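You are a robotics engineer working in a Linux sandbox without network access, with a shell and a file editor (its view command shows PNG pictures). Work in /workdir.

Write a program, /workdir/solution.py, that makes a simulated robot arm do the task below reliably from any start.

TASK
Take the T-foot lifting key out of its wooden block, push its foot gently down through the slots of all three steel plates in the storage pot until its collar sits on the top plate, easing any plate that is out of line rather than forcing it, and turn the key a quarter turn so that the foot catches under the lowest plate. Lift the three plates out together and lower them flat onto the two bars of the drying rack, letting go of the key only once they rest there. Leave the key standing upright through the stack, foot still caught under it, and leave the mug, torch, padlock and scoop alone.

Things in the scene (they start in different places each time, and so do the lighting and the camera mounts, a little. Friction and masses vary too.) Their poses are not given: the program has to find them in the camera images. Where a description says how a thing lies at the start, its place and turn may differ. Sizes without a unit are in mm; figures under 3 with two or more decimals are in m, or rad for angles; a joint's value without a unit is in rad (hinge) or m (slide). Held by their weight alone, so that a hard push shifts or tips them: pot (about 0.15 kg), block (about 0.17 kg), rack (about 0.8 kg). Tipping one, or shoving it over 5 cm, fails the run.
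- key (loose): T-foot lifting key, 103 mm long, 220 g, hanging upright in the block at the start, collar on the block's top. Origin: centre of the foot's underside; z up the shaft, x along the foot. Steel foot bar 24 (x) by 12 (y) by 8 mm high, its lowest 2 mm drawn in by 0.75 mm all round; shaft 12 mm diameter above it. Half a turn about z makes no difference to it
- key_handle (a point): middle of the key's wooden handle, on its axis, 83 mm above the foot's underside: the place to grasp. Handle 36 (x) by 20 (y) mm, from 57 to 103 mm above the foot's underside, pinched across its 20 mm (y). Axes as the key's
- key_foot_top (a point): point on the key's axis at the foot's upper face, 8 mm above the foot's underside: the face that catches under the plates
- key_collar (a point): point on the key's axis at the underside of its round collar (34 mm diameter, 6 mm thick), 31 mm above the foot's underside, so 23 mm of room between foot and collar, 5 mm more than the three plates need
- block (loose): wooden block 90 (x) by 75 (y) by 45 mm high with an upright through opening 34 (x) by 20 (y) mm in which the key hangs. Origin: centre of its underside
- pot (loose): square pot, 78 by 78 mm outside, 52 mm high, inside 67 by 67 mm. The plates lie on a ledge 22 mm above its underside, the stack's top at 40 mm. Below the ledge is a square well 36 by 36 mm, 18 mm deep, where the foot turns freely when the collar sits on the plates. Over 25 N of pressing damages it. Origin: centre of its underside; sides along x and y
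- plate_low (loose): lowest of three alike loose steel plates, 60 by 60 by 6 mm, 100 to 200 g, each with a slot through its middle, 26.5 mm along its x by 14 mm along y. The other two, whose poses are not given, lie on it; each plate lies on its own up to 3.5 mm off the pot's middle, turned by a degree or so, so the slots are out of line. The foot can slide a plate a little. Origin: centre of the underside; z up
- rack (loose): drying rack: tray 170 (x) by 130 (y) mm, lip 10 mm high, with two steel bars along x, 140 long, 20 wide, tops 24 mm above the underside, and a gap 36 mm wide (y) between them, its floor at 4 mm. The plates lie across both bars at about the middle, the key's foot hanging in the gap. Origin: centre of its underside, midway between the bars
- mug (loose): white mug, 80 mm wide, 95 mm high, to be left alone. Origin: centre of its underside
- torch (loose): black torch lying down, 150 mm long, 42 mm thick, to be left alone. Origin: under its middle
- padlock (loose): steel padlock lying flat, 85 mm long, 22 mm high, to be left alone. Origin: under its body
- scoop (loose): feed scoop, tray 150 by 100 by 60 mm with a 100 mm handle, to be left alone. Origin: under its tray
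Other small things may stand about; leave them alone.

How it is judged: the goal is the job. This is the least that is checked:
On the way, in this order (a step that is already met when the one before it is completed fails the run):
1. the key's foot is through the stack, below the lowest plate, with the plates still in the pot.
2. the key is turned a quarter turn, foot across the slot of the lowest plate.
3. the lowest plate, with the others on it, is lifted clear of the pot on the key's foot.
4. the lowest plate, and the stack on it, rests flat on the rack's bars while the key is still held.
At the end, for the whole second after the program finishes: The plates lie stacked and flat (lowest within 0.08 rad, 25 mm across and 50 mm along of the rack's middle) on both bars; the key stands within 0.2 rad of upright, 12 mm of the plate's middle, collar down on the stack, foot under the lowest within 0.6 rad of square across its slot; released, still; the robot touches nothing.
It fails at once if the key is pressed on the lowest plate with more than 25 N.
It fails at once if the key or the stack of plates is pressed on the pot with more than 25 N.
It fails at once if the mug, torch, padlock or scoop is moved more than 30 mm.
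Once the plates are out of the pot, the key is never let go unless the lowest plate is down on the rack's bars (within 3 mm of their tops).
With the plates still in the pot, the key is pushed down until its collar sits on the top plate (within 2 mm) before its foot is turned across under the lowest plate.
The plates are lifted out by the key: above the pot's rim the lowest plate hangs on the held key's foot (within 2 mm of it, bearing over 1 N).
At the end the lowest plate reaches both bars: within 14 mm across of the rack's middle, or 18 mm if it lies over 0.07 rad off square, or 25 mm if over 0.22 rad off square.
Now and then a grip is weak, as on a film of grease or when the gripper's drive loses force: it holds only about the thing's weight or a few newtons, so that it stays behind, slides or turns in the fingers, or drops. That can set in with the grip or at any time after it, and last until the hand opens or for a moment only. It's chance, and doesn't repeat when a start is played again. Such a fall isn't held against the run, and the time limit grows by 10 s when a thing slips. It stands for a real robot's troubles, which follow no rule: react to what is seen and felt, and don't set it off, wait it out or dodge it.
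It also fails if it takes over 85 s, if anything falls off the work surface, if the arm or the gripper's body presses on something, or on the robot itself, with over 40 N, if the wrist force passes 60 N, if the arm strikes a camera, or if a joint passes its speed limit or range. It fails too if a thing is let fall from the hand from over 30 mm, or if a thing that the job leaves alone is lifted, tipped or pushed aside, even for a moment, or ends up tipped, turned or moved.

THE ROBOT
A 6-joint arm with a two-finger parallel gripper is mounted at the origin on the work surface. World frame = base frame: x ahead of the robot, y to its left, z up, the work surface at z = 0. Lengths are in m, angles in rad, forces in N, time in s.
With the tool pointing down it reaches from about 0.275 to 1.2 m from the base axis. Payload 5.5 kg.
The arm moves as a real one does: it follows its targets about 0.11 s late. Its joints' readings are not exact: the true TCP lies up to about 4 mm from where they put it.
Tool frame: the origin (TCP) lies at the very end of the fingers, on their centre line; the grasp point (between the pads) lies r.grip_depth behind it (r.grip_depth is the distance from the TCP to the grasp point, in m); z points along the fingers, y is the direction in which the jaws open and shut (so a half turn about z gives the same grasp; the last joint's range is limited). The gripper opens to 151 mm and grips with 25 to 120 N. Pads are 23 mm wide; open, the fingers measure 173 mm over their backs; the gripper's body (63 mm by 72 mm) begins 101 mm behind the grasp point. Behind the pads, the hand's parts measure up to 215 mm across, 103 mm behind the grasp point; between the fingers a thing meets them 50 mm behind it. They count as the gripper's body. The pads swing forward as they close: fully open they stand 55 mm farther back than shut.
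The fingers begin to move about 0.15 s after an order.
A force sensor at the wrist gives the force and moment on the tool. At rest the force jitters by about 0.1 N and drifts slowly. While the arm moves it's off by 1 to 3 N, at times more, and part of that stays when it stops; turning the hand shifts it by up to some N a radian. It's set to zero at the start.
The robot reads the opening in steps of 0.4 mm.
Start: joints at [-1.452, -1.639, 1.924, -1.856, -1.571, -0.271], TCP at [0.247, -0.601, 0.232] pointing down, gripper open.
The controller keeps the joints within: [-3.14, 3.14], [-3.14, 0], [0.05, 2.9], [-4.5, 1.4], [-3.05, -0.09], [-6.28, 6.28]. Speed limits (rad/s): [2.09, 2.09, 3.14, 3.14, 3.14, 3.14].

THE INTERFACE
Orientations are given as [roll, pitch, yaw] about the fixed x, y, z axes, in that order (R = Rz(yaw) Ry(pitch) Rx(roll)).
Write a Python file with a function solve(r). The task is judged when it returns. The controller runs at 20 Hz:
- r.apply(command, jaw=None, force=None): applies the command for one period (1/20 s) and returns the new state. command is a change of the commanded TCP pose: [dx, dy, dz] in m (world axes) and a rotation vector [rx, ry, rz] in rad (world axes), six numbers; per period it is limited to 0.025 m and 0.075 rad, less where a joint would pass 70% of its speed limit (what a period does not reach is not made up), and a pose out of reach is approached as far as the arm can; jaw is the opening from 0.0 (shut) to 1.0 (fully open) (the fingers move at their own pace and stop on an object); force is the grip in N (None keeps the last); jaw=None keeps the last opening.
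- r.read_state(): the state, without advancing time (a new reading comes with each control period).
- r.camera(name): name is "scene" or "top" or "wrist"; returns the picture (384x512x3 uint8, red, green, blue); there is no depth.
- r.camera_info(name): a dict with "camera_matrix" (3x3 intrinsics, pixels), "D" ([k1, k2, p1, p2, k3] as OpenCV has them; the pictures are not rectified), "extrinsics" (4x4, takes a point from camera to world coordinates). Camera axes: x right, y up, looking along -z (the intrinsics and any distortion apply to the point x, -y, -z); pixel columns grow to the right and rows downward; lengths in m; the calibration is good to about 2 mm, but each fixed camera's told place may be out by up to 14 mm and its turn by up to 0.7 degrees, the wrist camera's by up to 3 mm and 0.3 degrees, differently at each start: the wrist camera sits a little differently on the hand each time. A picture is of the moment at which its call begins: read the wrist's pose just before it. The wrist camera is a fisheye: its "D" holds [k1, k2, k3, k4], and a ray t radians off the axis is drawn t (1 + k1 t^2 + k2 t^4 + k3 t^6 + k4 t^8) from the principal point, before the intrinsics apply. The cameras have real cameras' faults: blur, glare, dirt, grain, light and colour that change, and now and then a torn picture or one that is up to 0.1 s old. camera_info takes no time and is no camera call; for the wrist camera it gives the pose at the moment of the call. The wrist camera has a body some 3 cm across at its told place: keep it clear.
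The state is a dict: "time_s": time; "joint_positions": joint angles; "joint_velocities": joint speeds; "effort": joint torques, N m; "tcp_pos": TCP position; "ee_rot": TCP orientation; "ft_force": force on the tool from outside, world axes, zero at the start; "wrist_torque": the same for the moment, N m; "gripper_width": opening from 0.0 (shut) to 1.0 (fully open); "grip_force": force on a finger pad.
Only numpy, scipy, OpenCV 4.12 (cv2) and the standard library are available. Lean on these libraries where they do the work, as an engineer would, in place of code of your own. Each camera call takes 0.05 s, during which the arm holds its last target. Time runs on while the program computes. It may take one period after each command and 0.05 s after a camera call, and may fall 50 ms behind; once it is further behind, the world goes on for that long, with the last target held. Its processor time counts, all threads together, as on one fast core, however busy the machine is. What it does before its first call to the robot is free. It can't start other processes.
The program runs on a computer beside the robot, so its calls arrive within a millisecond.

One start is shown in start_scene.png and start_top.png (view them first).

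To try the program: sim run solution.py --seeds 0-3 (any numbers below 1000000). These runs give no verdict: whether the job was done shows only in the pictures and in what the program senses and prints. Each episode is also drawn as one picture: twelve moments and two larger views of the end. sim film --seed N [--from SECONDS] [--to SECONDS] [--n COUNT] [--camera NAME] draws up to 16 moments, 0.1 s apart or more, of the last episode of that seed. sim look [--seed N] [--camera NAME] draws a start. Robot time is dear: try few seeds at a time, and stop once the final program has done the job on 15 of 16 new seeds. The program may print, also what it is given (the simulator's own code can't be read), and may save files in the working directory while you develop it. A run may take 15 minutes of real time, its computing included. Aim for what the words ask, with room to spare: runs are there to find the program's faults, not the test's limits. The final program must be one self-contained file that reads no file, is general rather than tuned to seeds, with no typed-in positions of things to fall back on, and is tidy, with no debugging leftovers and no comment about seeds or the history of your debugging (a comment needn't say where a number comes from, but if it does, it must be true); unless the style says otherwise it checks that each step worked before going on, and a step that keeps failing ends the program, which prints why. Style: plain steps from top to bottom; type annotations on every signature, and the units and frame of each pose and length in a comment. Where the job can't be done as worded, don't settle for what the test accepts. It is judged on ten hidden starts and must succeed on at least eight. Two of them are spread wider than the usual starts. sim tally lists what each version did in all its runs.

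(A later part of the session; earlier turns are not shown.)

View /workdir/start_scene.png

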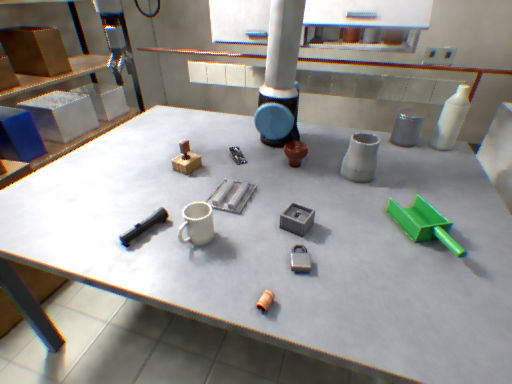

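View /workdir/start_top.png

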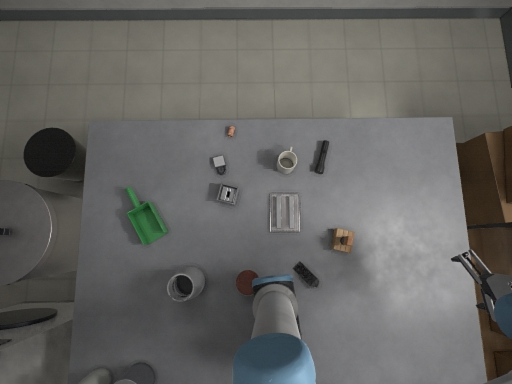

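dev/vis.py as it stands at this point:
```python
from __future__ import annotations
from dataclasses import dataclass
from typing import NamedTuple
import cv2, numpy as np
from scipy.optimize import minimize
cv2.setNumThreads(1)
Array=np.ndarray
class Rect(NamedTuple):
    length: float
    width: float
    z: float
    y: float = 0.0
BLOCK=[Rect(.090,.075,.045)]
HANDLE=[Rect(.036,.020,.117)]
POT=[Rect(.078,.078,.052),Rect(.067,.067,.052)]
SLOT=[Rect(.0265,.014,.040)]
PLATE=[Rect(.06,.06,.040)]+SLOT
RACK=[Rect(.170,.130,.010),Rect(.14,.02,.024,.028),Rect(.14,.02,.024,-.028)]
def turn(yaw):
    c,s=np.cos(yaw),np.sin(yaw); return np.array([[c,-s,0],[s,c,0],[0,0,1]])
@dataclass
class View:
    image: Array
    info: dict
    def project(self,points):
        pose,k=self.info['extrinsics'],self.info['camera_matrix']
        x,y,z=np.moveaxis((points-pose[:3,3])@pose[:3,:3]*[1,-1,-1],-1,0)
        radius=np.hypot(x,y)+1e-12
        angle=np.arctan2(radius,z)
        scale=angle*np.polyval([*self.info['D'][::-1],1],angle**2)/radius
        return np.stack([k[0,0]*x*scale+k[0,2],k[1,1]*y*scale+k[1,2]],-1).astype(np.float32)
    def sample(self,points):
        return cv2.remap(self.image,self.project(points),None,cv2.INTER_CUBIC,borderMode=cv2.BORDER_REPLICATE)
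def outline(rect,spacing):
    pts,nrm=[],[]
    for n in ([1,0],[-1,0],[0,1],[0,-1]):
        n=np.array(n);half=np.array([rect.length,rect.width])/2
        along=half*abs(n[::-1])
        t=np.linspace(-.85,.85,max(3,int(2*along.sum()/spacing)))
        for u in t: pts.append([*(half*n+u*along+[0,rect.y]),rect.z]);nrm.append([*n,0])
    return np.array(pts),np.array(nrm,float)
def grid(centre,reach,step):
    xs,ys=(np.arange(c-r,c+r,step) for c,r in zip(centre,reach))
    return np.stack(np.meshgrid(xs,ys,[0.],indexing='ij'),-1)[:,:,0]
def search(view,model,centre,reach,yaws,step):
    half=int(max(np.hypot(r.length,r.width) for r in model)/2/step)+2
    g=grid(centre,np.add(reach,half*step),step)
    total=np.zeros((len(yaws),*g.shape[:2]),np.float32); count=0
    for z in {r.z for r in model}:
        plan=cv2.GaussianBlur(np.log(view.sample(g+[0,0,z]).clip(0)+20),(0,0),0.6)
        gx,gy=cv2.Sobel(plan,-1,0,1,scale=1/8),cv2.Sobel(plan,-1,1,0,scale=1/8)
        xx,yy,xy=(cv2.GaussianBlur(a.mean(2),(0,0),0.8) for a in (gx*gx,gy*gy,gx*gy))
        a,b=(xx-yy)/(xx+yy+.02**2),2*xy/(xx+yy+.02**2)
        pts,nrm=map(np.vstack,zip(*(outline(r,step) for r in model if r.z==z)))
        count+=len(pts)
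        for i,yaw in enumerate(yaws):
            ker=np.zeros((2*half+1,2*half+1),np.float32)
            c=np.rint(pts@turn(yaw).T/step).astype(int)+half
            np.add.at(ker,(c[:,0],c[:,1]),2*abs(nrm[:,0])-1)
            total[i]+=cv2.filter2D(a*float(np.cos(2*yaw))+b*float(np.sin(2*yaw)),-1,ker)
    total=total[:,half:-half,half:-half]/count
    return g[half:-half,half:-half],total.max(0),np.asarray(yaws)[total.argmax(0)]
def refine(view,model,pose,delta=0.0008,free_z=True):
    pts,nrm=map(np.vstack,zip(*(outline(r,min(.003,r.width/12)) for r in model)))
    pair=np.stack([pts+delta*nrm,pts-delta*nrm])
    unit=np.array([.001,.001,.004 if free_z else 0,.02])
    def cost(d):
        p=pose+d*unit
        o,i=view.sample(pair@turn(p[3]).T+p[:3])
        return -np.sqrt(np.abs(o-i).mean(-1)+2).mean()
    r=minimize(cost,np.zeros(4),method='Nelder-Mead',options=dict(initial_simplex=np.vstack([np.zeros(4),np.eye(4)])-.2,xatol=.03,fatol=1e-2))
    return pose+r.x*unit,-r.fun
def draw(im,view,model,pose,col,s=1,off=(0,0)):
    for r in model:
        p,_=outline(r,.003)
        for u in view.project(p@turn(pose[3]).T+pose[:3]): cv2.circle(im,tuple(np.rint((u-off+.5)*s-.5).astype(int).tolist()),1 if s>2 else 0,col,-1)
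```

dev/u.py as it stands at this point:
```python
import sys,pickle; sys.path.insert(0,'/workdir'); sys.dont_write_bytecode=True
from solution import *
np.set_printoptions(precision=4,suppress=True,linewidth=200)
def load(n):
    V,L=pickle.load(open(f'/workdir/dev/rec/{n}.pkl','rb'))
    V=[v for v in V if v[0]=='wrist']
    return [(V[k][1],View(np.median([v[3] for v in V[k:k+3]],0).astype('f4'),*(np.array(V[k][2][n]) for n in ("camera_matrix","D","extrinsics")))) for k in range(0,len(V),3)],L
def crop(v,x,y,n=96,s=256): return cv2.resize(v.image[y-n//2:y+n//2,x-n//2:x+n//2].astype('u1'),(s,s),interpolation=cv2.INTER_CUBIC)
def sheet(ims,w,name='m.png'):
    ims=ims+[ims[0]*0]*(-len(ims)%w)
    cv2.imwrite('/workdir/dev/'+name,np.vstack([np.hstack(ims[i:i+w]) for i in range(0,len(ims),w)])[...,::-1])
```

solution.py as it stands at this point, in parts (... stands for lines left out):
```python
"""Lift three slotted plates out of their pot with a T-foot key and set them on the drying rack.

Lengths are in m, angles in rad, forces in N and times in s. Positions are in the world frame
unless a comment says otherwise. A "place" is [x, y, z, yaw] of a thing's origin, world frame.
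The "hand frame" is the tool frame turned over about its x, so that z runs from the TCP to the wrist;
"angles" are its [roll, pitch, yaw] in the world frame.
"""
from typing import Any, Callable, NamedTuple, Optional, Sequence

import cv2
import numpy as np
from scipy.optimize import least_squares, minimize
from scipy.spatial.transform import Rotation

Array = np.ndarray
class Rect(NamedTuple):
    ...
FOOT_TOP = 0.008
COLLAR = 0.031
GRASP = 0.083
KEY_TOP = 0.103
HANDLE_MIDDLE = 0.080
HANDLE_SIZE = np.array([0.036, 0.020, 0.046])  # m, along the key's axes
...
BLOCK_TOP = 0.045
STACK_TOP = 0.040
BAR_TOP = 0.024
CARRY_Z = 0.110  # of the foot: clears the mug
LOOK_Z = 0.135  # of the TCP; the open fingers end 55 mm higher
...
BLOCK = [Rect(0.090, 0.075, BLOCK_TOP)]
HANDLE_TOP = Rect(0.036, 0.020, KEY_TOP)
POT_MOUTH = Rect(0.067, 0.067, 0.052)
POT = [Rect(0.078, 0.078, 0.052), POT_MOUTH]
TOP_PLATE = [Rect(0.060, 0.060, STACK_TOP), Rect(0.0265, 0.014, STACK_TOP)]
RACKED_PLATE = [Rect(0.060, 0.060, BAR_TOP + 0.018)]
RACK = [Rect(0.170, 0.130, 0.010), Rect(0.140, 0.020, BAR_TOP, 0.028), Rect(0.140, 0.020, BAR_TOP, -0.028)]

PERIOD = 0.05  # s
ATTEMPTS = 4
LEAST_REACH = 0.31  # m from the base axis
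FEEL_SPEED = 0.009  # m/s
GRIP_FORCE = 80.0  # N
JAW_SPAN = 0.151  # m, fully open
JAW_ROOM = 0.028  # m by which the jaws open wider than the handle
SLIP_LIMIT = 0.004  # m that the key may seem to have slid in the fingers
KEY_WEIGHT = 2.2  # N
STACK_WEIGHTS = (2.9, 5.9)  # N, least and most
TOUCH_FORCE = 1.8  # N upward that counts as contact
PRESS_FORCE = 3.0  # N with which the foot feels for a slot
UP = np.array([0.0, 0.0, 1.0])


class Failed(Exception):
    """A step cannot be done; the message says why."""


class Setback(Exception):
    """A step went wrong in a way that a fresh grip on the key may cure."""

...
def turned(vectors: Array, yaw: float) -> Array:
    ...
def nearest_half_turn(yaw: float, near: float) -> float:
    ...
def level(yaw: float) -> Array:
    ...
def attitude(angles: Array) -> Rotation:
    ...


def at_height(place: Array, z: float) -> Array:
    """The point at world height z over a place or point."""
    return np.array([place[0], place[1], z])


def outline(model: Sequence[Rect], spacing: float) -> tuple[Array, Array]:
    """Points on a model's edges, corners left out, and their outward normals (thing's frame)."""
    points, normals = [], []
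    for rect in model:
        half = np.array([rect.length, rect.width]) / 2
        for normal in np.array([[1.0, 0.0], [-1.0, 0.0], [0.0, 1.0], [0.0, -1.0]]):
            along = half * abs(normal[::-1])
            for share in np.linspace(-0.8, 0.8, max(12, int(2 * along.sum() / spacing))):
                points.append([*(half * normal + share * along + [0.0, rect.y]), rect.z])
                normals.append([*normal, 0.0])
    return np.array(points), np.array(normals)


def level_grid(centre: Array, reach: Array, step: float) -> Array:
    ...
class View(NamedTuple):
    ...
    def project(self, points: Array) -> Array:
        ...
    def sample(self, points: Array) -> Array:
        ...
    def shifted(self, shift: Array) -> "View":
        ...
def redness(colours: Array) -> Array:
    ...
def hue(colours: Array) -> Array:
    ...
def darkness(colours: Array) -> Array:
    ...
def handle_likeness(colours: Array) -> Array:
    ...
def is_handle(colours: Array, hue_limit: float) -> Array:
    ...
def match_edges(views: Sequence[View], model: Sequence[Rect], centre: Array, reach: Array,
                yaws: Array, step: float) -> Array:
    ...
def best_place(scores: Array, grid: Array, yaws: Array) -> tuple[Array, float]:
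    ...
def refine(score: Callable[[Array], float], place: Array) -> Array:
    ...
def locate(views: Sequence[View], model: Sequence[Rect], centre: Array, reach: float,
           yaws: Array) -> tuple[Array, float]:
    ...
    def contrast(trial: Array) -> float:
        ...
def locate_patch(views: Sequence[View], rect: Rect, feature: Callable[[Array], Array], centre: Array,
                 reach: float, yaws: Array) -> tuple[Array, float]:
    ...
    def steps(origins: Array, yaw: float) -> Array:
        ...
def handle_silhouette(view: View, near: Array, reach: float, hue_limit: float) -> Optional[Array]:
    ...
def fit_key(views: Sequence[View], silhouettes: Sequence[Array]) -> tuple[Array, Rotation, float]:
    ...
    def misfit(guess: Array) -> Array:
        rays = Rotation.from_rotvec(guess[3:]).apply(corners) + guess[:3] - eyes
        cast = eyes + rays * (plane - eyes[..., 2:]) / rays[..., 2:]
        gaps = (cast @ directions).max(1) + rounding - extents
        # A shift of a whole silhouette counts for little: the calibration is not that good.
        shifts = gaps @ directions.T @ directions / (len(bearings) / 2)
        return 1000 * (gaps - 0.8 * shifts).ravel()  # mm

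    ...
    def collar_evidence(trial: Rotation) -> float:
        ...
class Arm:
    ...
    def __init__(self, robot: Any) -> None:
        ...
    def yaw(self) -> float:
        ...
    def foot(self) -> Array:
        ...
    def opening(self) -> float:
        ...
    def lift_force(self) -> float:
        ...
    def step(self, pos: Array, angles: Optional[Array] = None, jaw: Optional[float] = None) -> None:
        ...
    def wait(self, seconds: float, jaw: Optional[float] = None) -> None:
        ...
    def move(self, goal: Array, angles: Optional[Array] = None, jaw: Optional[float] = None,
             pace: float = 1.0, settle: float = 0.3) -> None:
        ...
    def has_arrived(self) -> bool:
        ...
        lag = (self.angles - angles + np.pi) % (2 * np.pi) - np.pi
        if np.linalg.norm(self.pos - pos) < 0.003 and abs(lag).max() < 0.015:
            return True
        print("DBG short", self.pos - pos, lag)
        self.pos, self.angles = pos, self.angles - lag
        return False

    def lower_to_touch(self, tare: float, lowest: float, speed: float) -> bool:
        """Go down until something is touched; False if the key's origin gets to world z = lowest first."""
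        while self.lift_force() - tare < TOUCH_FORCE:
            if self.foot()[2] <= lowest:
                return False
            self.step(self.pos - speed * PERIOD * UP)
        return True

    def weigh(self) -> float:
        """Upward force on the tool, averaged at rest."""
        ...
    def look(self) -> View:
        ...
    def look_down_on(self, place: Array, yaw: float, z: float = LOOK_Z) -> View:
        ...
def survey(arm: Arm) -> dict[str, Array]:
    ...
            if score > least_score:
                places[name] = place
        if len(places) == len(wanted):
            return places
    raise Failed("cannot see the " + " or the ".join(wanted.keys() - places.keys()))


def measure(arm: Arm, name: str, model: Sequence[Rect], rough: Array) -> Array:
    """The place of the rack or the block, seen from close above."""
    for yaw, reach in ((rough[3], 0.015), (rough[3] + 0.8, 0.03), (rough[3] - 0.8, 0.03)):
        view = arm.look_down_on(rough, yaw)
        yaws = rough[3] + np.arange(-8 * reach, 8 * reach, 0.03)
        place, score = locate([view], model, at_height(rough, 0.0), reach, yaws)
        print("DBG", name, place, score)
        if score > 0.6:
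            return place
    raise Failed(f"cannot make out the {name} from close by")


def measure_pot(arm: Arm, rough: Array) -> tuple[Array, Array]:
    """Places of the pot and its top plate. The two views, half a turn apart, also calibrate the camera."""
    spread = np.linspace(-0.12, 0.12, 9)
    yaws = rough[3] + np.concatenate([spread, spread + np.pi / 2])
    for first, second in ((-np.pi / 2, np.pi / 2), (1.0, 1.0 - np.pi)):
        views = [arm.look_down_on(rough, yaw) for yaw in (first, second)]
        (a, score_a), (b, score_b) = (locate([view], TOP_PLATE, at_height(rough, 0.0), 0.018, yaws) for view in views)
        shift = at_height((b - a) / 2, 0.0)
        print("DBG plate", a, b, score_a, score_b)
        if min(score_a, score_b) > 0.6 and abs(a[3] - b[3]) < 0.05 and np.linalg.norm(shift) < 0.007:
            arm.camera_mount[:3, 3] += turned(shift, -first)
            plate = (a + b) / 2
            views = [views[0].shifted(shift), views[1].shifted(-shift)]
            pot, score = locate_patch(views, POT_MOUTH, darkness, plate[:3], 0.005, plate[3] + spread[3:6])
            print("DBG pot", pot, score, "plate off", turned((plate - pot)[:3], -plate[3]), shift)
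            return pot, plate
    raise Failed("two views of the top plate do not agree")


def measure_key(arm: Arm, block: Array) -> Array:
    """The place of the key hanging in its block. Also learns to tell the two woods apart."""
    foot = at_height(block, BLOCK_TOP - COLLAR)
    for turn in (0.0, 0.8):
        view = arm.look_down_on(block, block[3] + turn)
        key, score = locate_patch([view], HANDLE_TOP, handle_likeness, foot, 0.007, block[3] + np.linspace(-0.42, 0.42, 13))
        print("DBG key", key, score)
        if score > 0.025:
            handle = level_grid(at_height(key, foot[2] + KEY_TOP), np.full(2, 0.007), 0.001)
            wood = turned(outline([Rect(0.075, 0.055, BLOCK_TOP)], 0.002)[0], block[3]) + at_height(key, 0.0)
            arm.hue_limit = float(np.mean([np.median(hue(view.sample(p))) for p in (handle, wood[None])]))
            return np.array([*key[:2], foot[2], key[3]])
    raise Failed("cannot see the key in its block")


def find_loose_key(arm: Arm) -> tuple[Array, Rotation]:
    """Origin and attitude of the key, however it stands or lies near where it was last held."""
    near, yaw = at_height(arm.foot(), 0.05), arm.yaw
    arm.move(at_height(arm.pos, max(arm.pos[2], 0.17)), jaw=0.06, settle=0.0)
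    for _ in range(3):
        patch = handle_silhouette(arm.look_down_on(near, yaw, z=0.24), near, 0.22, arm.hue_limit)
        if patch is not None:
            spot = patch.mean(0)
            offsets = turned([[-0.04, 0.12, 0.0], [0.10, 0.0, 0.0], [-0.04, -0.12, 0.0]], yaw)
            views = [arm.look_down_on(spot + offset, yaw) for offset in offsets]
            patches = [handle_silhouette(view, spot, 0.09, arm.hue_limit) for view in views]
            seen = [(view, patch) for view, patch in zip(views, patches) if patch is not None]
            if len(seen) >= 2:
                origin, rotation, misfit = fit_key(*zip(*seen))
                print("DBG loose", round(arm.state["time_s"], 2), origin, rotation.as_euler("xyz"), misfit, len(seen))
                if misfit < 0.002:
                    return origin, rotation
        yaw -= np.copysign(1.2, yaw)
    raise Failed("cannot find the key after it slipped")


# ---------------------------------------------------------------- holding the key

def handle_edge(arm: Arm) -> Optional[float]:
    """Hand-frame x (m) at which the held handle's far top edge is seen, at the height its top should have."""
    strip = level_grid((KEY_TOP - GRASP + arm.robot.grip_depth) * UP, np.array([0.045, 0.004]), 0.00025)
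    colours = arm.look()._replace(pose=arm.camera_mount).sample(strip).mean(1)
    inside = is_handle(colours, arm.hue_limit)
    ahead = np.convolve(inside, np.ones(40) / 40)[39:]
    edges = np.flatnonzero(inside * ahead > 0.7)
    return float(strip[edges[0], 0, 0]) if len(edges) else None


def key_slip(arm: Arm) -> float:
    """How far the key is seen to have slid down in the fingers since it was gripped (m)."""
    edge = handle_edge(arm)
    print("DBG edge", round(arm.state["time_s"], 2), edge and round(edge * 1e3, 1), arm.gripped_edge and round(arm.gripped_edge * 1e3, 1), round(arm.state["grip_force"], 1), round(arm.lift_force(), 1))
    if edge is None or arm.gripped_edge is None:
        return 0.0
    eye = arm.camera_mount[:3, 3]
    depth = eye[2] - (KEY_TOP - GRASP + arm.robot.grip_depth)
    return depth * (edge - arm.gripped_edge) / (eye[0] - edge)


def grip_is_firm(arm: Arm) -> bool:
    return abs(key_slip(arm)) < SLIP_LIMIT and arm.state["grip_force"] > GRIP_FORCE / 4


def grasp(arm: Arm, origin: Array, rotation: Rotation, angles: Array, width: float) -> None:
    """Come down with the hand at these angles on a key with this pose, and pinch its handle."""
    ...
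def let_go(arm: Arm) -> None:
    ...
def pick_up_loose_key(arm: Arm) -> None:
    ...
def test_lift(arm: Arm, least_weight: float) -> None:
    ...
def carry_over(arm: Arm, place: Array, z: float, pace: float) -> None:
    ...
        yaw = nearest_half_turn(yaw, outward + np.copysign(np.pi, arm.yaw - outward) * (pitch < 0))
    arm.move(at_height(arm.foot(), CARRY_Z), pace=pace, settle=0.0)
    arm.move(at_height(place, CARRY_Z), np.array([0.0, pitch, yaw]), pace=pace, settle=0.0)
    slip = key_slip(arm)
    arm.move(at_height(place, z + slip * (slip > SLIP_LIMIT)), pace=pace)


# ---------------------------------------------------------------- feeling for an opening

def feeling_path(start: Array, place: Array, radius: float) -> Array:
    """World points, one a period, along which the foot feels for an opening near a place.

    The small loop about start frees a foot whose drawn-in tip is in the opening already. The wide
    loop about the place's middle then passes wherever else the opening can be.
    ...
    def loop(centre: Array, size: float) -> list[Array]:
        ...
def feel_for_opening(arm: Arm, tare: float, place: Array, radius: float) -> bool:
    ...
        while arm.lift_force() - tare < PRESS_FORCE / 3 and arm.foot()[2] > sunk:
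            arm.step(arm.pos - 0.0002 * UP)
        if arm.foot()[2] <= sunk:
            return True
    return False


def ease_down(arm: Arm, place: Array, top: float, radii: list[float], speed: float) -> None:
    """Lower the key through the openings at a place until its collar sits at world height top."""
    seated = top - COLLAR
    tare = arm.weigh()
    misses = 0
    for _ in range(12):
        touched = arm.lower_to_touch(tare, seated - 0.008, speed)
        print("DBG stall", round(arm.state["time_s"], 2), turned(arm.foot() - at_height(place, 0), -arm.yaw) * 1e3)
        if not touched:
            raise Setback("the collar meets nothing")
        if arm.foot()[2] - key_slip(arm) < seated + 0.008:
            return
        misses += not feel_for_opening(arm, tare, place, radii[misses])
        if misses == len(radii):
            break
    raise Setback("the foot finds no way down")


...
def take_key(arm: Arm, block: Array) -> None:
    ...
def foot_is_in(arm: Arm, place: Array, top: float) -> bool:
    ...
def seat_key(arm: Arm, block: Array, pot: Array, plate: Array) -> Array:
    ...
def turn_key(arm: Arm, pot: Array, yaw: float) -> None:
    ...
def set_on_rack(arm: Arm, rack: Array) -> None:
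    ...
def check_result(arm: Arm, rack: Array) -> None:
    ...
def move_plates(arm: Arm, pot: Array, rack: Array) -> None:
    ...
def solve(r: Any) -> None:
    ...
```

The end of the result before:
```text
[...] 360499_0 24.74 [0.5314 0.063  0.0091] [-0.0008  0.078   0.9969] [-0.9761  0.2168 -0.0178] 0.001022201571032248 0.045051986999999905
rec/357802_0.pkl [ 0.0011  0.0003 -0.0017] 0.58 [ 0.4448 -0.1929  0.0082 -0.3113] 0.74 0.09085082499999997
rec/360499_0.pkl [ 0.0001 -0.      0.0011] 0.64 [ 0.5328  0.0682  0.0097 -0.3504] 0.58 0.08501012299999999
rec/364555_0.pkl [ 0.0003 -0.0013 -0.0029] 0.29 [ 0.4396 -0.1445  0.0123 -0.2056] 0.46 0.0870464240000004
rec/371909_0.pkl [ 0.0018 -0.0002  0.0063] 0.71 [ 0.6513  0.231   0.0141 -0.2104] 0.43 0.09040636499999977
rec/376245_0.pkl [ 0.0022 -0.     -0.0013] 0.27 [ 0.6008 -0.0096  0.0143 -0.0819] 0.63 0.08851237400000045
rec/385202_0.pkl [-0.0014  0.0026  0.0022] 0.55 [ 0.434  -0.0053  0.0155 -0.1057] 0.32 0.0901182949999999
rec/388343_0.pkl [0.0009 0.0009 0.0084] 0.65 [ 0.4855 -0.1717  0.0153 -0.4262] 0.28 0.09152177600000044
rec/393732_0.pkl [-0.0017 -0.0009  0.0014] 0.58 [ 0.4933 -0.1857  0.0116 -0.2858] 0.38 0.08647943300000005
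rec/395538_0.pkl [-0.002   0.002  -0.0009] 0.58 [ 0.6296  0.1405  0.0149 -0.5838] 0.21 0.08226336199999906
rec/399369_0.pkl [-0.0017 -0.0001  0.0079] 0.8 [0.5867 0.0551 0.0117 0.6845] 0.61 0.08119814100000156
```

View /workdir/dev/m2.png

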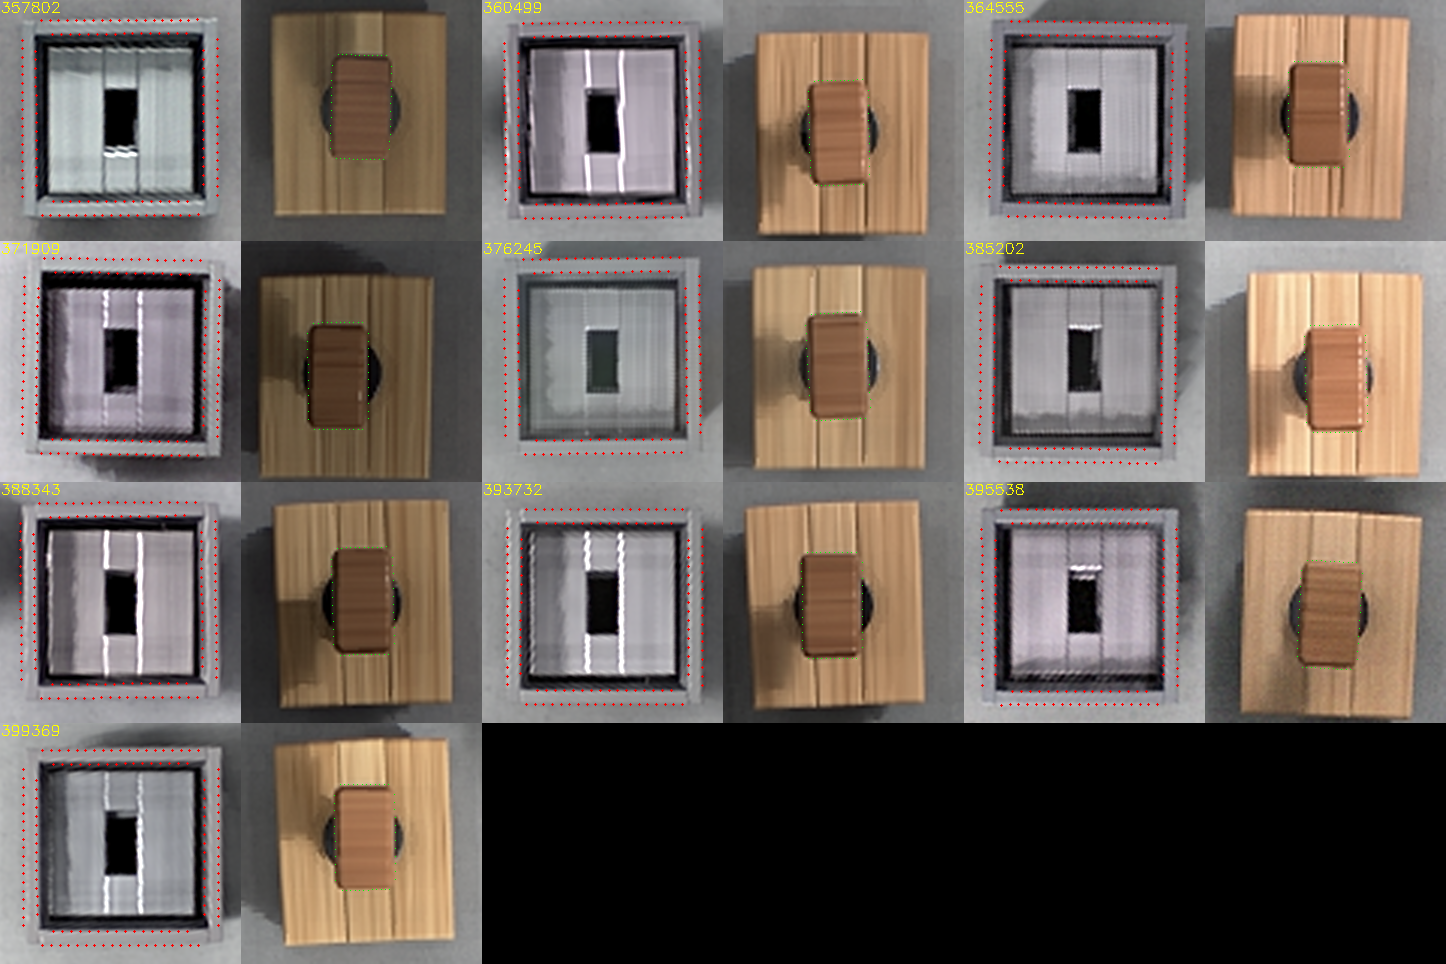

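```bash
cd /workdir; python3 - <<'E'
s=open('solution.py').read()
def rep(a,b):
    global s
    assert s.count(a)==1,a
    s=s.replace(a,b)
rep("from typing import","from dataclasses import dataclass\nfrom typing import")
rep("gaps = (cast @ directions).max(1) + rounding - extents","gaps = (cast @ directions).max(1) + 0.85 * rounding - extents")
rep("gaps - 0.8 * shifts","gaps - 0.7 * shifts")
rep('''class Failed(''','''@dataclass
class Scene:
    """The latest measured places."""
    block: Array
    pot: Array
    top_plate: Array
    rack: Array


class Failed(''')
rep("ATTEMPTS = 4","ATTEMPTS = 5")
s=s[:s.index("def measure(arm")]+'''def measure(arm: Arm, name: str, model: Sequence[Rect], rough: Array) -> Array:
    """The place of a thing that lies near a rough place, seen from close above."""
    for turn, reach in ((0.0, 0.015), (0.8, 0.035), (-0.8, 0.035)):
        view = arm.look_down_on(rough, nearest_half_turn(rough[3], 0.0) + turn)
        yaws = rough[3] + np.arange(-8 * reach, 8 * reach, 0.03)
        place, score = locate([view], model, at_height(rough, 0.0), reach, yaws)
        print("DBG", name, place, score)
        if score > 0.65:
            return place
    raise Failed(f"cannot make out the {name} from close by")


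def pot_around(views: Sequence[View], plate: Array) -> Array:
    """The place of the pot in which a plate lies."""
    yaws = plate[3] + np.array([-0.03, 0.0, 0.03])
    return locate_patch(views, POT_MOUTH, darkness, plate[:3], 0.005, yaws)[0]


def measure_pot(arm: Arm, rough: Array) -> tuple[Array, Array]:
    """Places of the pot and its top plate. The two views, half a turn apart, also calibrate the camera."""
    spread = np.linspace(-0.12, 0.12, 9)
    yaws = rough[3] + np.concatenate([spread, spread + np.pi / 2])
    for first, second in ((-np.pi / 2, np.pi / 2), (1.0, 1.0 - np.pi)):
        views = [arm.look_down_on(rough, yaw) for yaw in (first, second)]
        (a, score_a), (b, score_b) = (locate([view], TOP_PLATE, rough[:3], 0.018, yaws) for view in views)
        shift = at_height((b - a) / 2, 0.0)
        print("DBG plate", a, b, score_a, score_b)
        if min(score_a, score_b) > 0.6 and abs(a[3] - b[3]) < 0.05 and np.linalg.norm(shift) < 0.007:
            arm.camera_mount[:3, 3] += turned(shift, -first)
            plate = (a + b) / 2
            return pot_around([views[0].shifted(shift), views[1].shifted(-shift)], plate), plate
    raise Failed("two views of the top plate do not agree")


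def measure_key(arm: Arm, block: Array) -> Array:
    """The place of the key in the block below the camera. Also learns to tell the two woods apart."""
    foot = at_height(block, BLOCK_TOP - COLLAR)
    yaws = block[3] + np.linspace(-0.42, 0.42, 13)
    for turn in (0.0, 0.8, -0.8):
        view = arm.look_down_on(block, block[3] + turn) if turn else arm.look()
        key, score = locate_patch([view], HANDLE_TOP, handle_likeness, foot, 0.007, yaws)
        print("DBG key", key, score)
        if score > 0.08 and np.linalg.norm(key[:2] - block[:2]) < 0.010:
            handle = level_grid(at_height(key, foot[2] + KEY_TOP), np.full(2, 0.007), 0.001)
            wood = turned(outline([Rect(0.075, 0.055, BLOCK_TOP)], 0.002)[0], block[3]) + at_height(block, 0.0)
            arm.hue_limit = float(np.mean([np.median(hue(view.sample(p))) for p in (handle, wood[None])]))
            return np.array([*key[:2], foot[2], key[3]])
    raise Failed("cannot see the key in its block")


def find_loose_key(arm: Arm, pot: Array) -> tuple[Array, Rotation]:
    """Origin and attitude of the key, however it stands or lies near where it was last held."""
    near, yaw = at_height(arm.foot(), 0.05), arm.yaw
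    arm.move(at_height(arm.pos, max(arm.pos[2], 0.17)), jaw=0.06, settle=0.0)
    for _ in range(3):
        patch = handle_silhouette(arm.look_down_on(near, yaw, z=0.24), near, 0.22, arm.hue_limit)
        if patch is not None:
            spot = patch.mean(0)
            offsets = turned([[-0.04, 0.12, 0.0], [0.10, 0.0, 0.0], [-0.04, -0.12, 0.0]], yaw)
            views = [arm.look_down_on(spot + offset, yaw) for offset in offsets]
            patches = [handle_silhouette(view, spot, 0.09, arm.hue_limit) for view in views]
            seen = [(view, patch) for view, patch in zip(views, patches) if patch is not None]
            if len(seen) >= 2:
                origin, rotation, misfit = fit_key(*zip(*seen))
                print("DBG loose", round(arm.state["time_s"], 2), origin, rotation.apply(UP), rotation.apply([1, 0, 0]), misfit, len(seen))
                if misfit < 0.0018:
                    return settle_in_pot(origin, rotation, pot)
        yaw -= np.copysign(1.2, yaw)
    raise Failed("cannot find the key after it slipped")


def settle_in_pot(origin: Array, rotation: Rotation, pot: Array) -> tuple[Array, Rotation]:
    """Sharpen the pose of a key that stands in the pot by what the plates allow; leave any other as it is."""
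    axis = rotation.apply(UP)
    if axis[2] < 0.8 or not is_inside(origin, pot, STACK_TOP):
        return origin, rotation
    handle = origin + HANDLE_MIDDLE * axis
    if origin[2] < STACK_TOP - COLLAR + SEAT_MARGIN:  # upright on its collar
        origin = at_height(handle, STACK_TOP - COLLAR)
    else:
        origin = near_middle(origin, pot)
    return origin, Rotation.align_vectors([handle - origin], [axis])[0] * rotation


# ---------------------------------------------------------------- holding the key

'''+s[s.index("def handle_edge("):s.index("def grip_is_firm")]+'''def grip_is_firm(arm: Arm, slip: float) -> bool:
    """Whether the fingers still squeeze and the key has slid (m) no more than it can seem to."""
    return abs(slip) < SLIP_LIMIT and arm.state["grip_force"] > GRIP_FORCE / 2


def grasp(arm: Arm, origin: Array, rotation: Rotation, angles: Array, width: float = HANDLE_SIZE[1]) -> None:
    """Come down, hand at these angles, on a key with this pose, and pinch its handle across width (m)."""
    along, axis = attitude(angles).apply(UP), rotation.apply(UP)
    tcp = origin + GRASP * axis - arm.robot.grip_depth * along
    if axis[2] < 0.5:  # keep the fingertips off whatever the handle lies on
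        tcp = origin + (HANDLE_MIDDLE - 0.008) * axis
        tcp[2] = max(tcp[2], 0.013)
    back = tcp + 0.056 * along
    arm.move(at_height(back, max(back[2], LOOK_Z)), angles, settle=0.0)
    arm.wait(0.7, jaw=width + JAW_ROOM)
    arm.move(back, settle=0.0)
    arm.move(tcp + 0.006 * UP)
    arm.empty_force = arm.weigh()
    if arm.lower_to_touch(arm.empty_force, 0.006, speed=0.015):
        arm.move(arm.pos + 0.005 * UP)
    # The pads swing forward as they close, so close slowly and give way upward.
    for gap in [*np.linspace(width + 0.012, width - 0.004, 9), *np.zeros(5)]:
        excess = arm.lift_force() - arm.empty_force - PRESS_FORCE
        arm.step(arm.pos + np.clip(3e-5 * excess, 0.0, 0.001) * UP, jaw=gap)
    print("DBG grasp", round(arm.state["time_s"], 2), arm.pos, angles, arm.opening(), arm.state["ft_force"])
    if abs(arm.opening() - width) > 0.005:
        let_go(arm)
        raise Setback("the fingers did not close squarely on the handle")
    arm.holding = True
    arm.foot_offset = attitude(angles).inv().apply(origin - arm.pos)
    arm.key_turn = 0.0 if width == HANDLE_SIZE[1] else np.pi / 2
    arm.gripped_edge = handle_edge(arm) if axis @ along > 0.99 and arm.key_turn == 0.0 else None


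def let_go(arm: Arm) -> None:
    """Open the fingers and draw them back off the handle."""
    arm.holding = False
    arm.wait(0.5, jaw=max(arm.opening(), HANDLE_SIZE[1]) + JAW_ROOM)
    arm.move(arm.pos + 0.065 * attitude(arm.angles).apply(UP), settle=0.0)


def pick_up(arm: Arm, origin: Array, rotation: Rotation) -> None:
    """Grasp a key with this pose as nearly along its shaft as the hand can, and turn it upright."""
    rise = rotation.apply(UP)[2]
    if rise < -0.4:
        raise Failed("the key has fallen with its handle down")
    flat = abs(rotation.apply([0, 1, 0])[2]) > 0.75  # on its broad side: pinch the narrow sides
    choices = [(rotation * attitude(level(turn - flat * np.pi / 2))).as_euler("ZXY") for turn in (0.0, np.pi)]
    if abs(choices[0][2]) > 0.5:  # keep the camera on the upper side
        yaw, roll, pitch = min(choices, key=lambda choice: choice[2])
    else:
        yaw, roll, pitch = min(choices, key=lambda choice: abs(choice[0] - arm.yaw))
    for limit in (0.8, 0.65, 0.5):
        slant = np.clip(pitch, -limit, limit)
        hand = Rotation.from_euler("ZXY", [yaw, roll, slant])
        wrist = origin + GRASP * rotation.apply(UP) + 0.35 * hand.apply(UP)
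        if np.linalg.norm(wrist[:2]) > LEAST_REACH:
            break
    grasp(arm, origin, rotation, hand.as_euler("xyz"), HANDLE_SIZE[0 if flat else 1])
    upright = np.array([0.0, slant - pitch, nearest_half_turn(yaw, arm.yaw)])
    if rise < 0.5:
        arm.move(at_height(arm.foot(), CARRY_Z), settle=0.0)
    arm.move(arm.foot() + 0.003 * UP, upright, pace=1.0 if rise < 0.5 else 0.6)


def test_lift(arm: Arm, least_weight: float) -> None:
    """Raise the key a little; unless it brings its load (N) and stays firm, set it down and let go."""
    arm.move(arm.foot() + 0.012 * UP, pace=0.35)
    load = arm.empty_force - arm.weigh()
    print("DBG load", load)
    if load < 0.7 * least_weight or not grip_is_firm(arm, key_slip(arm)):
        arm.lower_to_touch(arm.empty_force - TOUCH_FORCE / 2, 0.014, speed=0.012)
        let_go(arm)
        raise Setback("the key does not come up firmly with its load")


def carry_over(arm: Arm, place: Array, z: float, pace: float) -> None:
    """Carry the key over a place, its foot along the place's x, and bring the foot down to world height z."""
    pitch = arm.angles[1]
    yaw = nearest_half_turn(place[3] - arm.key_turn, arm.yaw)
    if abs(pitch) > 0.3:  # a slanted hand must lean away from the robot's base
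        outward = np.arctan2(place[1], place[0])
        yaw = nearest_half_turn(yaw, outward + np.copysign(np.pi, arm.yaw - outward) * (pitch < 0))
    arm.move(at_height(arm.foot(), CARRY_Z), pace=pace, settle=0.0)
    arm.move(at_height(place, CARRY_Z), np.array([0.0, pitch, yaw]), pace=pace, settle=0.0)
    slip = key_slip(arm)
    arm.move(at_height(place, z + slip if slip > SLIP_LIMIT else z), pace=pace)


'''+s[s.index("# ---------------------------------------------------------------- feeling"):s.index("def ease_down")]+'''def ease_down(arm: Arm, place: Array, top: float, radii: Sequence[float], speed: float) -> bool:
    """Lower the key through the openings at a place; True once its collar sits at world height top."""
    seated = top - COLLAR  # world z of the foot
    tare = arm.weigh()
    misses = 0
    for _ in range(10):
        touched = arm.lower_to_touch(tare, arm.foot()[2] - seated + SEAT_MARGIN, speed)
        print("DBG stall", round(arm.state["time_s"], 2), turned(arm.foot() - at_height(place, 0), -arm.yaw) * 1e3)
        slip = key_slip(arm)
        foot_z = arm.foot()[2] - slip
        if foot_z < top - 0.004 and not (touched and grip_is_firm(arm, slip)):
            let_go(arm)
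            raise Setback("the grip gave way with the foot in the opening")
        if foot_z < seated + SEAT_MARGIN:
            return True
        misses += not feel_for_opening(arm, tare, place, radii[misses])
        if misses == len(radii):
            break
    return False


# ---------------------------------------------------------------- the steps of the job

def take_key(arm: Arm, scene: Scene) -> None:
    """Grasp the key in its block and check that it comes up."""
    scene.block = measure(arm, "block", BLOCK, scene.block)
    key = measure_key(arm, scene.block)
    grasp(arm, key[:3], attitude(level(key[3])), level(key[3]))
    test_lift(arm, KEY_WEIGHT)


def regain_key(arm: Arm, scene: Scene) -> None:
    """After a setback, grip the key anew if it stands in the plates; otherwise get it back into its block."""
    if not arm.holding:
        origin, rotation = find_loose_key(arm, scene.pot)
        if np.linalg.norm(origin[:2] - scene.block[:2]) < 0.12:  # the fall may have shifted the block
            scene.block = measure(arm, "block", BLOCK, scene.block)
        handle = origin + HANDLE_MIDDLE * rotation.apply(UP)
        if np.linalg.norm(handle - at_height(scene.block, BLOCK_TOP - COLLAR + HANDLE_MIDDLE)) < 0.011:
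            return
        pick_up(arm, origin, rotation)
        if is_inside(origin, scene.pot, STACK_TOP):
            return
    if not is_inside(arm.foot(), scene.block, BLOCK_TOP - 0.01):
        carry_over(arm, scene.block, BLOCK_TOP + 0.010, pace=1.0)
    if not ease_down(arm, scene.block, BLOCK_TOP, (0.006, 0.011), speed=0.014):
        raise Failed("the key does not go back into its block")
    let_go(arm)
    scene.top_plate = measure(arm, "top plate", TOP_PLATE, scene.top_plate)
    scene.pot = pot_around([arm.look()], scene.top_plate)


def seat_key(arm: Arm, scene: Scene, again: bool) -> None:
    """Bring the key down through the three slots until its collar sits on the top plate."""
    if again:
        regain_key(arm, scene)
    if not arm.holding:
        take_key(arm, scene)
        carry_over(arm, scene.top_plate, STACK_TOP + 0.006, pace=1.0)
    if not ease_down(arm, scene.pot, STACK_TOP, (0.0030, 0.0046), speed=0.006):
        raise Setback("the foot finds no way through the plates")


def turn_key(arm: Arm, scene: Scene) -> None:
    """Turn the foot across the slots, with the collar just off the plates and the foot clear of the well's walls."""
    yaw = nearest_half_turn(scene.top_plate[3] + np.pi / 2, arm.yaw)
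    if abs(yaw - arm.yaw) > 1.2:  # either way will do: take the one toward the rack's direction
        way = np.sign(nearest_half_turn(scene.rack[3], arm.yaw) - arm.yaw)
        yaw = nearest_half_turn(yaw, arm.yaw + way)
    arm.move(arm.foot() + 0.0008 * UP, settle=0.0)
    arm.move(near_middle(arm.foot(), scene.pot), pace=0.3, settle=0.0)
    arm.move(arm.foot(), level(yaw), pace=0.8)


def set_on_rack(arm: Arm, rack: Array) -> None:
    """Lower the stack onto the bars and the collar onto the stack, and only then let go."""
    carry_over(arm, rack, BAR_TOP - FOOT_TOP + 0.008, pace=0.75)
    hanging = arm.weigh()
    arm.lower_to_touch(hanging + STACK_WEIGHTS[1], 0.022, speed=0.007)
    print("DBG collar", arm.foot(), hanging, arm.lift_force())
    if arm.weigh() - hanging < 0.8 * STACK_WEIGHTS[0] and arm.lift_force() < arm.empty_force - KEY_WEIGHT - 1.0:
        raise Failed("the plates do not come to rest on the bars")
    let_go(arm)


def check_result(arm: Arm, rack: Array) -> None:
    """See that the stack is centred on the rack with the key upright in it; square the key if it is askew."""
    foot = at_height(rack, RACKED_PLATE[0].z - COLLAR)
    yaws = rack[3] + np.linspace(-0.8, 0.8, 25)
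    for _ in range(3):
        view = arm.look_down_on(rack, arm.yaw)
        key, key_score = locate_patch([view], HANDLE_TOP, handle_likeness, foot, 0.012, yaws[::2])
        plate, plate_score = locate([view], RACKED_PLATE, rack[:3], 0.015, yaws)
        offset = turned(plate[:3] - rack[:3], -rack[3])  # rack's frame
        print("DBG final", turned((key - rack)[:3], -rack[3]), key_score, offset, plate_score, key[3] - plate[3])
        if key_score < 0.08 or np.linalg.norm(key[:2] - plate[:2]) > 0.011:
            raise Setback("the key does not stand upright in the middle of the stack")
        if plate_score < 0.5 or abs(offset[1]) > 0.012:
            raise Setback("the stack does not lie in the middle of the rack")
        if abs(key[3] - plate[3]) < 0.25:
            return
        yaw = nearest_half_turn(key[3], arm.yaw)
        grasp(arm, at_height(key, foot[2]), attitude(level(yaw)), level(yaw))
        arm.move(arm.foot() + 0.002 * UP, settle=0.0)
        arm.move(arm.foot(), level(nearest_half_turn(plate[3], yaw)))
        arm.lower_to_touch(arm.weigh(), 0.004, speed=0.006)
        let_go(arm)
    raise Failed("the foot will not stay square across the slots")


def move_plates(arm: Arm, scene: Scene, again: bool) -> None:
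    """Catch the foot under the plates, lift them out of the pot and leave them on the rack."""
    if again:
        origin, rotation = find_loose_key(arm, scene.pot)
        if np.linalg.norm(origin[:2] - scene.rack[:2]) < 0.16:  # the fall may have shifted the rack
            scene.rack = measure(arm, "rack", RACK, scene.rack)
        pick_up(arm, origin, rotation)
    if is_inside(arm.foot(), scene.pot, STACK_TOP - COLLAR + 2 * SEAT_MARGIN):
        turn_key(arm, scene)
        arm.empty_force = arm.weigh() + KEY_WEIGHT
        test_lift(arm, KEY_WEIGHT + STACK_WEIGHTS[0])
    set_on_rack(arm, scene.rack)
    check_result(arm, scene.rack)


def persist(step: Callable[[Arm, Scene, bool], None], arm: Arm, scene: Scene) -> None:
    """Do a step, and again after each setback, a few times at most."""
    for attempt in range(ATTEMPTS):
        try:
            step(arm, scene, attempt > 0)
            return
        except Setback as trouble:
            print(f"Setback at {arm.state['time_s']:.1f} s: {trouble}.")
    raise Failed(f"{step.__name__} went wrong {ATTEMPTS} times")


def solve(r: Any) -> None:
    cv2.setNumThreads(1)
    arm = Arm(r)
    try:
        rough = survey(arm)
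        pot, top_plate = measure_pot(arm, rough["pot"])
        rack = measure(arm, "rack", RACK, rough["rack"])
        scene = Scene(rough["block"], pot, top_plate, rack)
        persist(seat_key, arm, scene)
        persist(move_plates, arm, scene)
        print("Done: the plates lie on the rack with the key standing through them.")
    except Failed as reason:
        print(f"Stopped: {reason}.")
'''
rep('''    def lower_to_touch(self, tare: float, lowest: float, speed: float) -> bool:
        """Go down until something is touched; False if the key's origin gets to world z = lowest first."""
        while self.lift_force() - tare < TOUCH_FORCE:
            if self.foot()[2] <= lowest:
''','''    def lower_to_touch(self, tare: float, travel: float, speed: float) -> bool:
        """Go down at speed (m/s) until the force rises above tare (N); False if travel (m) runs out first."""
        lowest = self.pos[2] - travel + speed * PERIOD / 2
        while self.lift_force() - tare < TOUCH_FORCE:
            if self.pos[2] <= lowest:
''')
rep('''def outline(''','''def is_inside(point: Array, place: Array, top: float) -> bool:
    """Whether a point lies at about the middle of a place and below world height top."""
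    return bool(np.linalg.norm(point[:2] - place[:2]) < 0.016 and point[2] < top)


def near_middle(point: Array, pot: Array) -> Array:
    """The closest point at the same height about which the foot has room to turn in the pot's well."""
    offset = np.clip(turned(point - pot[:3], -pot[3]), -0.0025, 0.0025)  # pot's frame
    return at_height(pot[:3] + turned(offset, pot[3]), point[2])


def outline(''')
rep("KEY_WEIGHT = 2.2","SEAT_MARGIN = 0.008  # m by which the foot's height may be misjudged\nKEY_WEIGHT = 2.2")
open('solution.py','w').write(s)
E
cat > dev/rec.txt <<'E'

import pickle, os
np.set_printoptions(precision=4,suppress=True,linewidth=200)
_solve=solve
class Rec:
    def __init__(s,r):
        s.r=r; s.grip_depth=r.grip_depth; s.log=[]
        key=int(abs(r.camera_info('top')['extrinsics'][0][3])*1e6); n=0
        while os.path.exists(f'dev/rec/{key}_{n}.pkl') or os.path.exists(f'dev/rec/{key}_{n}.seq'): n+=1
        s.f=open(f'dev/rec/{key}_{n}.seq','wb',buffering=0); print('rec',f'{key}_{n}')
    def apply(s,c,jaw=None,force=None):
        c,jaw=inject(s,c,jaw)
        st=s.r.apply(c,jaw=jaw,force=force); s.log.append((np.array(c),jaw,st)); s.f.write(pickle.dumps(s.log[-1])); return st
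    def read_state(s): return s.r.read_state()
    def camera_info(s,n): return s.r.camera_info(n)
    def camera(s,n):
        st=s.r.read_state(); i=s.r.camera_info(n); im=s.r.camera(n); s.f.write(pickle.dumps((n,st,i,im))); return im
def inject(s,c,jaw): return c,jaw
def solve(r): _solve(Rec(r))
E
python3 - <<'E'
s=open('/workdir/dev/u.py').read()
s=s.replace("    V,L=pickle.load(open(f'/workdir/dev/rec/{n}.pkl','rb'))\n","""    try: V,L=pickle.load(open(f'/workdir/dev/rec/{n}.pkl','rb'))
    except OSError:
        V,L=[],[]; f=open(f'/workdir/dev/rec/{n}.seq','rb')
        while f.peek(1):
            x=pickle.load(f); (V if len(x)==4 else L).append(x)
""")
open('/workdir/dev/u.py','w').write(s)
E
mk(){ cat solution.py dev/rec.txt dev/inj.txt > dev/run.py; echo "PLAN=$1" >> dev/run.py; }
mk "{393732:(('seat_key','feel_for_opening'),1,400,19.9),0:(('seat_key','carry_over'),22,8,24)}"
sim run dev/run.py --seeds 7-9 | grep -v "survey\|printed"
```

```text
seed 7: stopped at 31.77 s: the force at the wrist passed 60 N (31.77 s, 0.86 s of it while the program computed)
  peaks (forces smoothed over 0.04 s; joint_speed as a share of its limit): {'wrist_N': 66.25, 'joint_speed': 0.59}
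    rec 352587_0
    DBG plate [ 0.6165 -0.2635 -0.004   0.1038] [ 0.6175 -0.2652 -0.0031  0.1104] 0.949188232421875 0.9485772252082825
    DBG rack [ 0.5452  0.289  -0.003  -0.2348] 0.8859943747520447
    DBG block [ 0.4696 -0.0112 -0.0056 -0.0542] 0.8953942656517029
    DBG key [ 0.4694 -0.0106  0.009  -0.0162] 0.47033639303492564
    DBG grasp 18.26 [ 0.4694 -0.0106  0.0792] [ 0.      0.     -0.0162] 0.017319940318302387 [-1.1893  0.5022  6.0492]
    DBG load 2.4033794759550577
    DBG edge 19.51 -14.0 -14.0 79.9 -2.4
    INJECT (('seat_key', 'carry_over'), 22, 8, 24) 20.7583 [ 0.527  -0.1087  0.1754]
    DBG edge 21.26 None -14.0 0.0 -0.2
    Setback at 21.5 s: the key has slipped out of the fingers.
    DBG loose 26.81 [ 0.5472 -0.1866  0.0126] [ 0.734   0.6791 -0.0031] [-0.0077  0.0038 -1.    ] 0.0009876108389893458 3
seed 8: ran (51.31 s, 0.96 s of it while the program computed)
  peaks (forces smoothed over 0.04 s; joint_speed as a share of its limit): {'wrist_N': 9.97, 'joint_speed': 0.6}
    rec 393732_1
    DBG plate [ 0.4925  0.1669 -0.0019  0.2752] [ 0.4946  0.1652 -0.0014  0.2741] 0.9245938062667847 0.9316638112068176
    DBG rack [ 0.4432 -0.0373 -0.0035 -0.2614] 0.9176331758499146
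    DBG block [ 0.495  -0.1853 -0.005  -0.2542] 0.9347854256629944
    DBG key [ 0.4943 -0.185   0.0129 -0.2639] 0.37183930464681
    DBG grasp 17.43 [ 0.4943 -0.185   0.0792] [ 0.      0.     -0.2639] 0.01767340848806366 [0.4534 0.4595 5.9895]
    DBG load 2.442569713716287
    DBG edge 18.68 -14.5 -14.5 79.9 -2.3
    DBG edge 20.68 -15.8 -14.5 79.9 -1.8
    DBG stall 24.88 [-1.7385 -0.8921 27.7   ]
    DBG edge 24.88 -16.0 -14.5 80.0 -0.1
    INJECT (('seat_key', 'feel_for_opening'), 1, 400, 19.9) 25.0833 [0.4936 0.1661 0.093 ]
    DBG stall 25.68 [-1.3382 -0.6867 24.9985]
    DBG edge 25.68 -16.2 -14.5 3.7 1.8
    Setback at 26.8 s: the grip gave way with the foot in the opening.
    DBG loose 32.13 [0.4896 0.1645 0.0102] [-0.0009  0.0181  0.9998] [-0.9749 -0.2227  0.0031] 0.000659800179633665 3
    DBG grasp 36.03 [0.4896 0.1659 0.0742] [0.     0.     0.2246] 0.017319940318302387 [1.1195 0.4236 5.7451]
    DBG stall 37.38 [-5.6191 -0.1841  9.    ]
    DBG edge 37.38 -16.0 -15.5 80.5 1.5
    DBG load 6.971015825524745
    DBG edge 41.73 -16.0 -15.5 80.6 -7.0
    DBG edge 44.28 -14.5 -15.5 80.6 -6.5
    DBG collar [ 0.4432 -0.0373  0.0107] -6.675197530150489 4.769601707988978
    DBG final [0.0006 0.0001 0.0211] 0.797436362409763 [ 0.0001  0.0032 -0.0009] 0.851481020450592 -0.03645334028271274
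    Done: the plates lie on the rack with the key standing through them.
seed 9: ran (79.02 s, 1.02 s of it while the program computed)
  peaks (forces smoothed over 0.04 s; joint_speed as a share of its limit): {'wrist_N': 18.68, 'joint_speed': 0.68}
    rec 377387_0
    DBG plate [ 0.4977 -0.215  -0.0037  0.4215] [ 0.5033 -0.2139 -0.0034  0.4214] 0.957065761089325 0.9508103132247925
    DBG rack [ 0.4689  0.2884 -0.0037 -0.4484] 0.9382686614990234
    DBG block [ 0.574   0.1069 -0.005   0.298 ] 0.9263080954551697
    DBG key [0.5748 0.1078 0.0132 0.3045] 0.4298582093469993
    DBG grasp 18.37 [0.5748 0.1078 0.0792] [0.     0.     0.3045] 0.01767340848806366 [-1.0956  0.2629  5.7537]
    DBG load 2.263256084502209
    DBG edge 19.62 -16.0 -16.2 79.9 -2.2
    INJECT (('seat_key', 'carry_over'), 22, 8, 24) 20.8667 [0.5521 0.0078 0.1751]
    Setback at 21.5 s: the key has slipped out of the fingers.
    DBG loose 26.92 [ 0.4915 -0.105   0.0101] [-0.0611  0.9969 -0.0503] [ 0.9824  0.0511 -0.1796] 0.0006266665713351331 2
    DBG grasp 33.02 [ 0.4871 -0.0332  0.0133] [-0.2563 -0.7834 -1.336 ] 0.031458667108753315 [ 0.6765 -0.9164  5.9489]
    DBG edge 38.27 -12.2 None 80.9 -2.2
    DBG stall 39.88 [ 0.  0. 48.]
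    DBG edge 39.88 -11.2 None 81.5 6.1
    DBG stall 47.62 [-4.5354  3.8611 17.9835]
    DBG edge 47.62 -11.5 None 81.5 4.6
    DBG top plate [ 0.5008 -0.2145 -0.0037  0.408 ] 0.9606249928474426
    DBG block [ 0.5738  0.1069 -0.0047  0.3   ] 0.9124743938446045
    DBG key [0.5738 0.1065 0.0115 0.1129] 0.2165187196798082
    DBG grasp 57.27 [0.5738 0.1065 0.0792] [0.     0.     0.1129] 0.01767340848806366 [-1.0653  0.4397  5.6137]
    DBG load 2.342985200206892
    DBG edge 58.52 -12.8 -16.2 84.4 -2.3
    Setback at 60.2 s: the key does not come up firmly with its load.
    DBG loose 65.58 [ 0.5492  0.0931 -0.0126] [0.2632 0.1031 0.9592] [-0.9627  0.0928  0.2542] 0.006400100134228577 3
    DBG loose 71.54 [0.5784 0.1132 0.1265] [-0.3515 -0.2278 -0.908 ] [ 0.8822 -0.4053 -0.2398] 0.0048130698954155495 2
    DBG loose 77.5 [0.5699 0.1072 0.1431] [-0.1072  0.0254 -0.9939] [ 0.9916 -0.0705 -0.1088] 0.006051065584291603 3
    Stopped: cannot find the key after it slipped.
seed 7 drawn, picture: /workdir/pics/film_27_7.png
seed 8 drawn, picture: /workdir/pics/film_27_8.png
seed 9 drawn, picture: /workdir/pics/film_27_9.png
3 run
```

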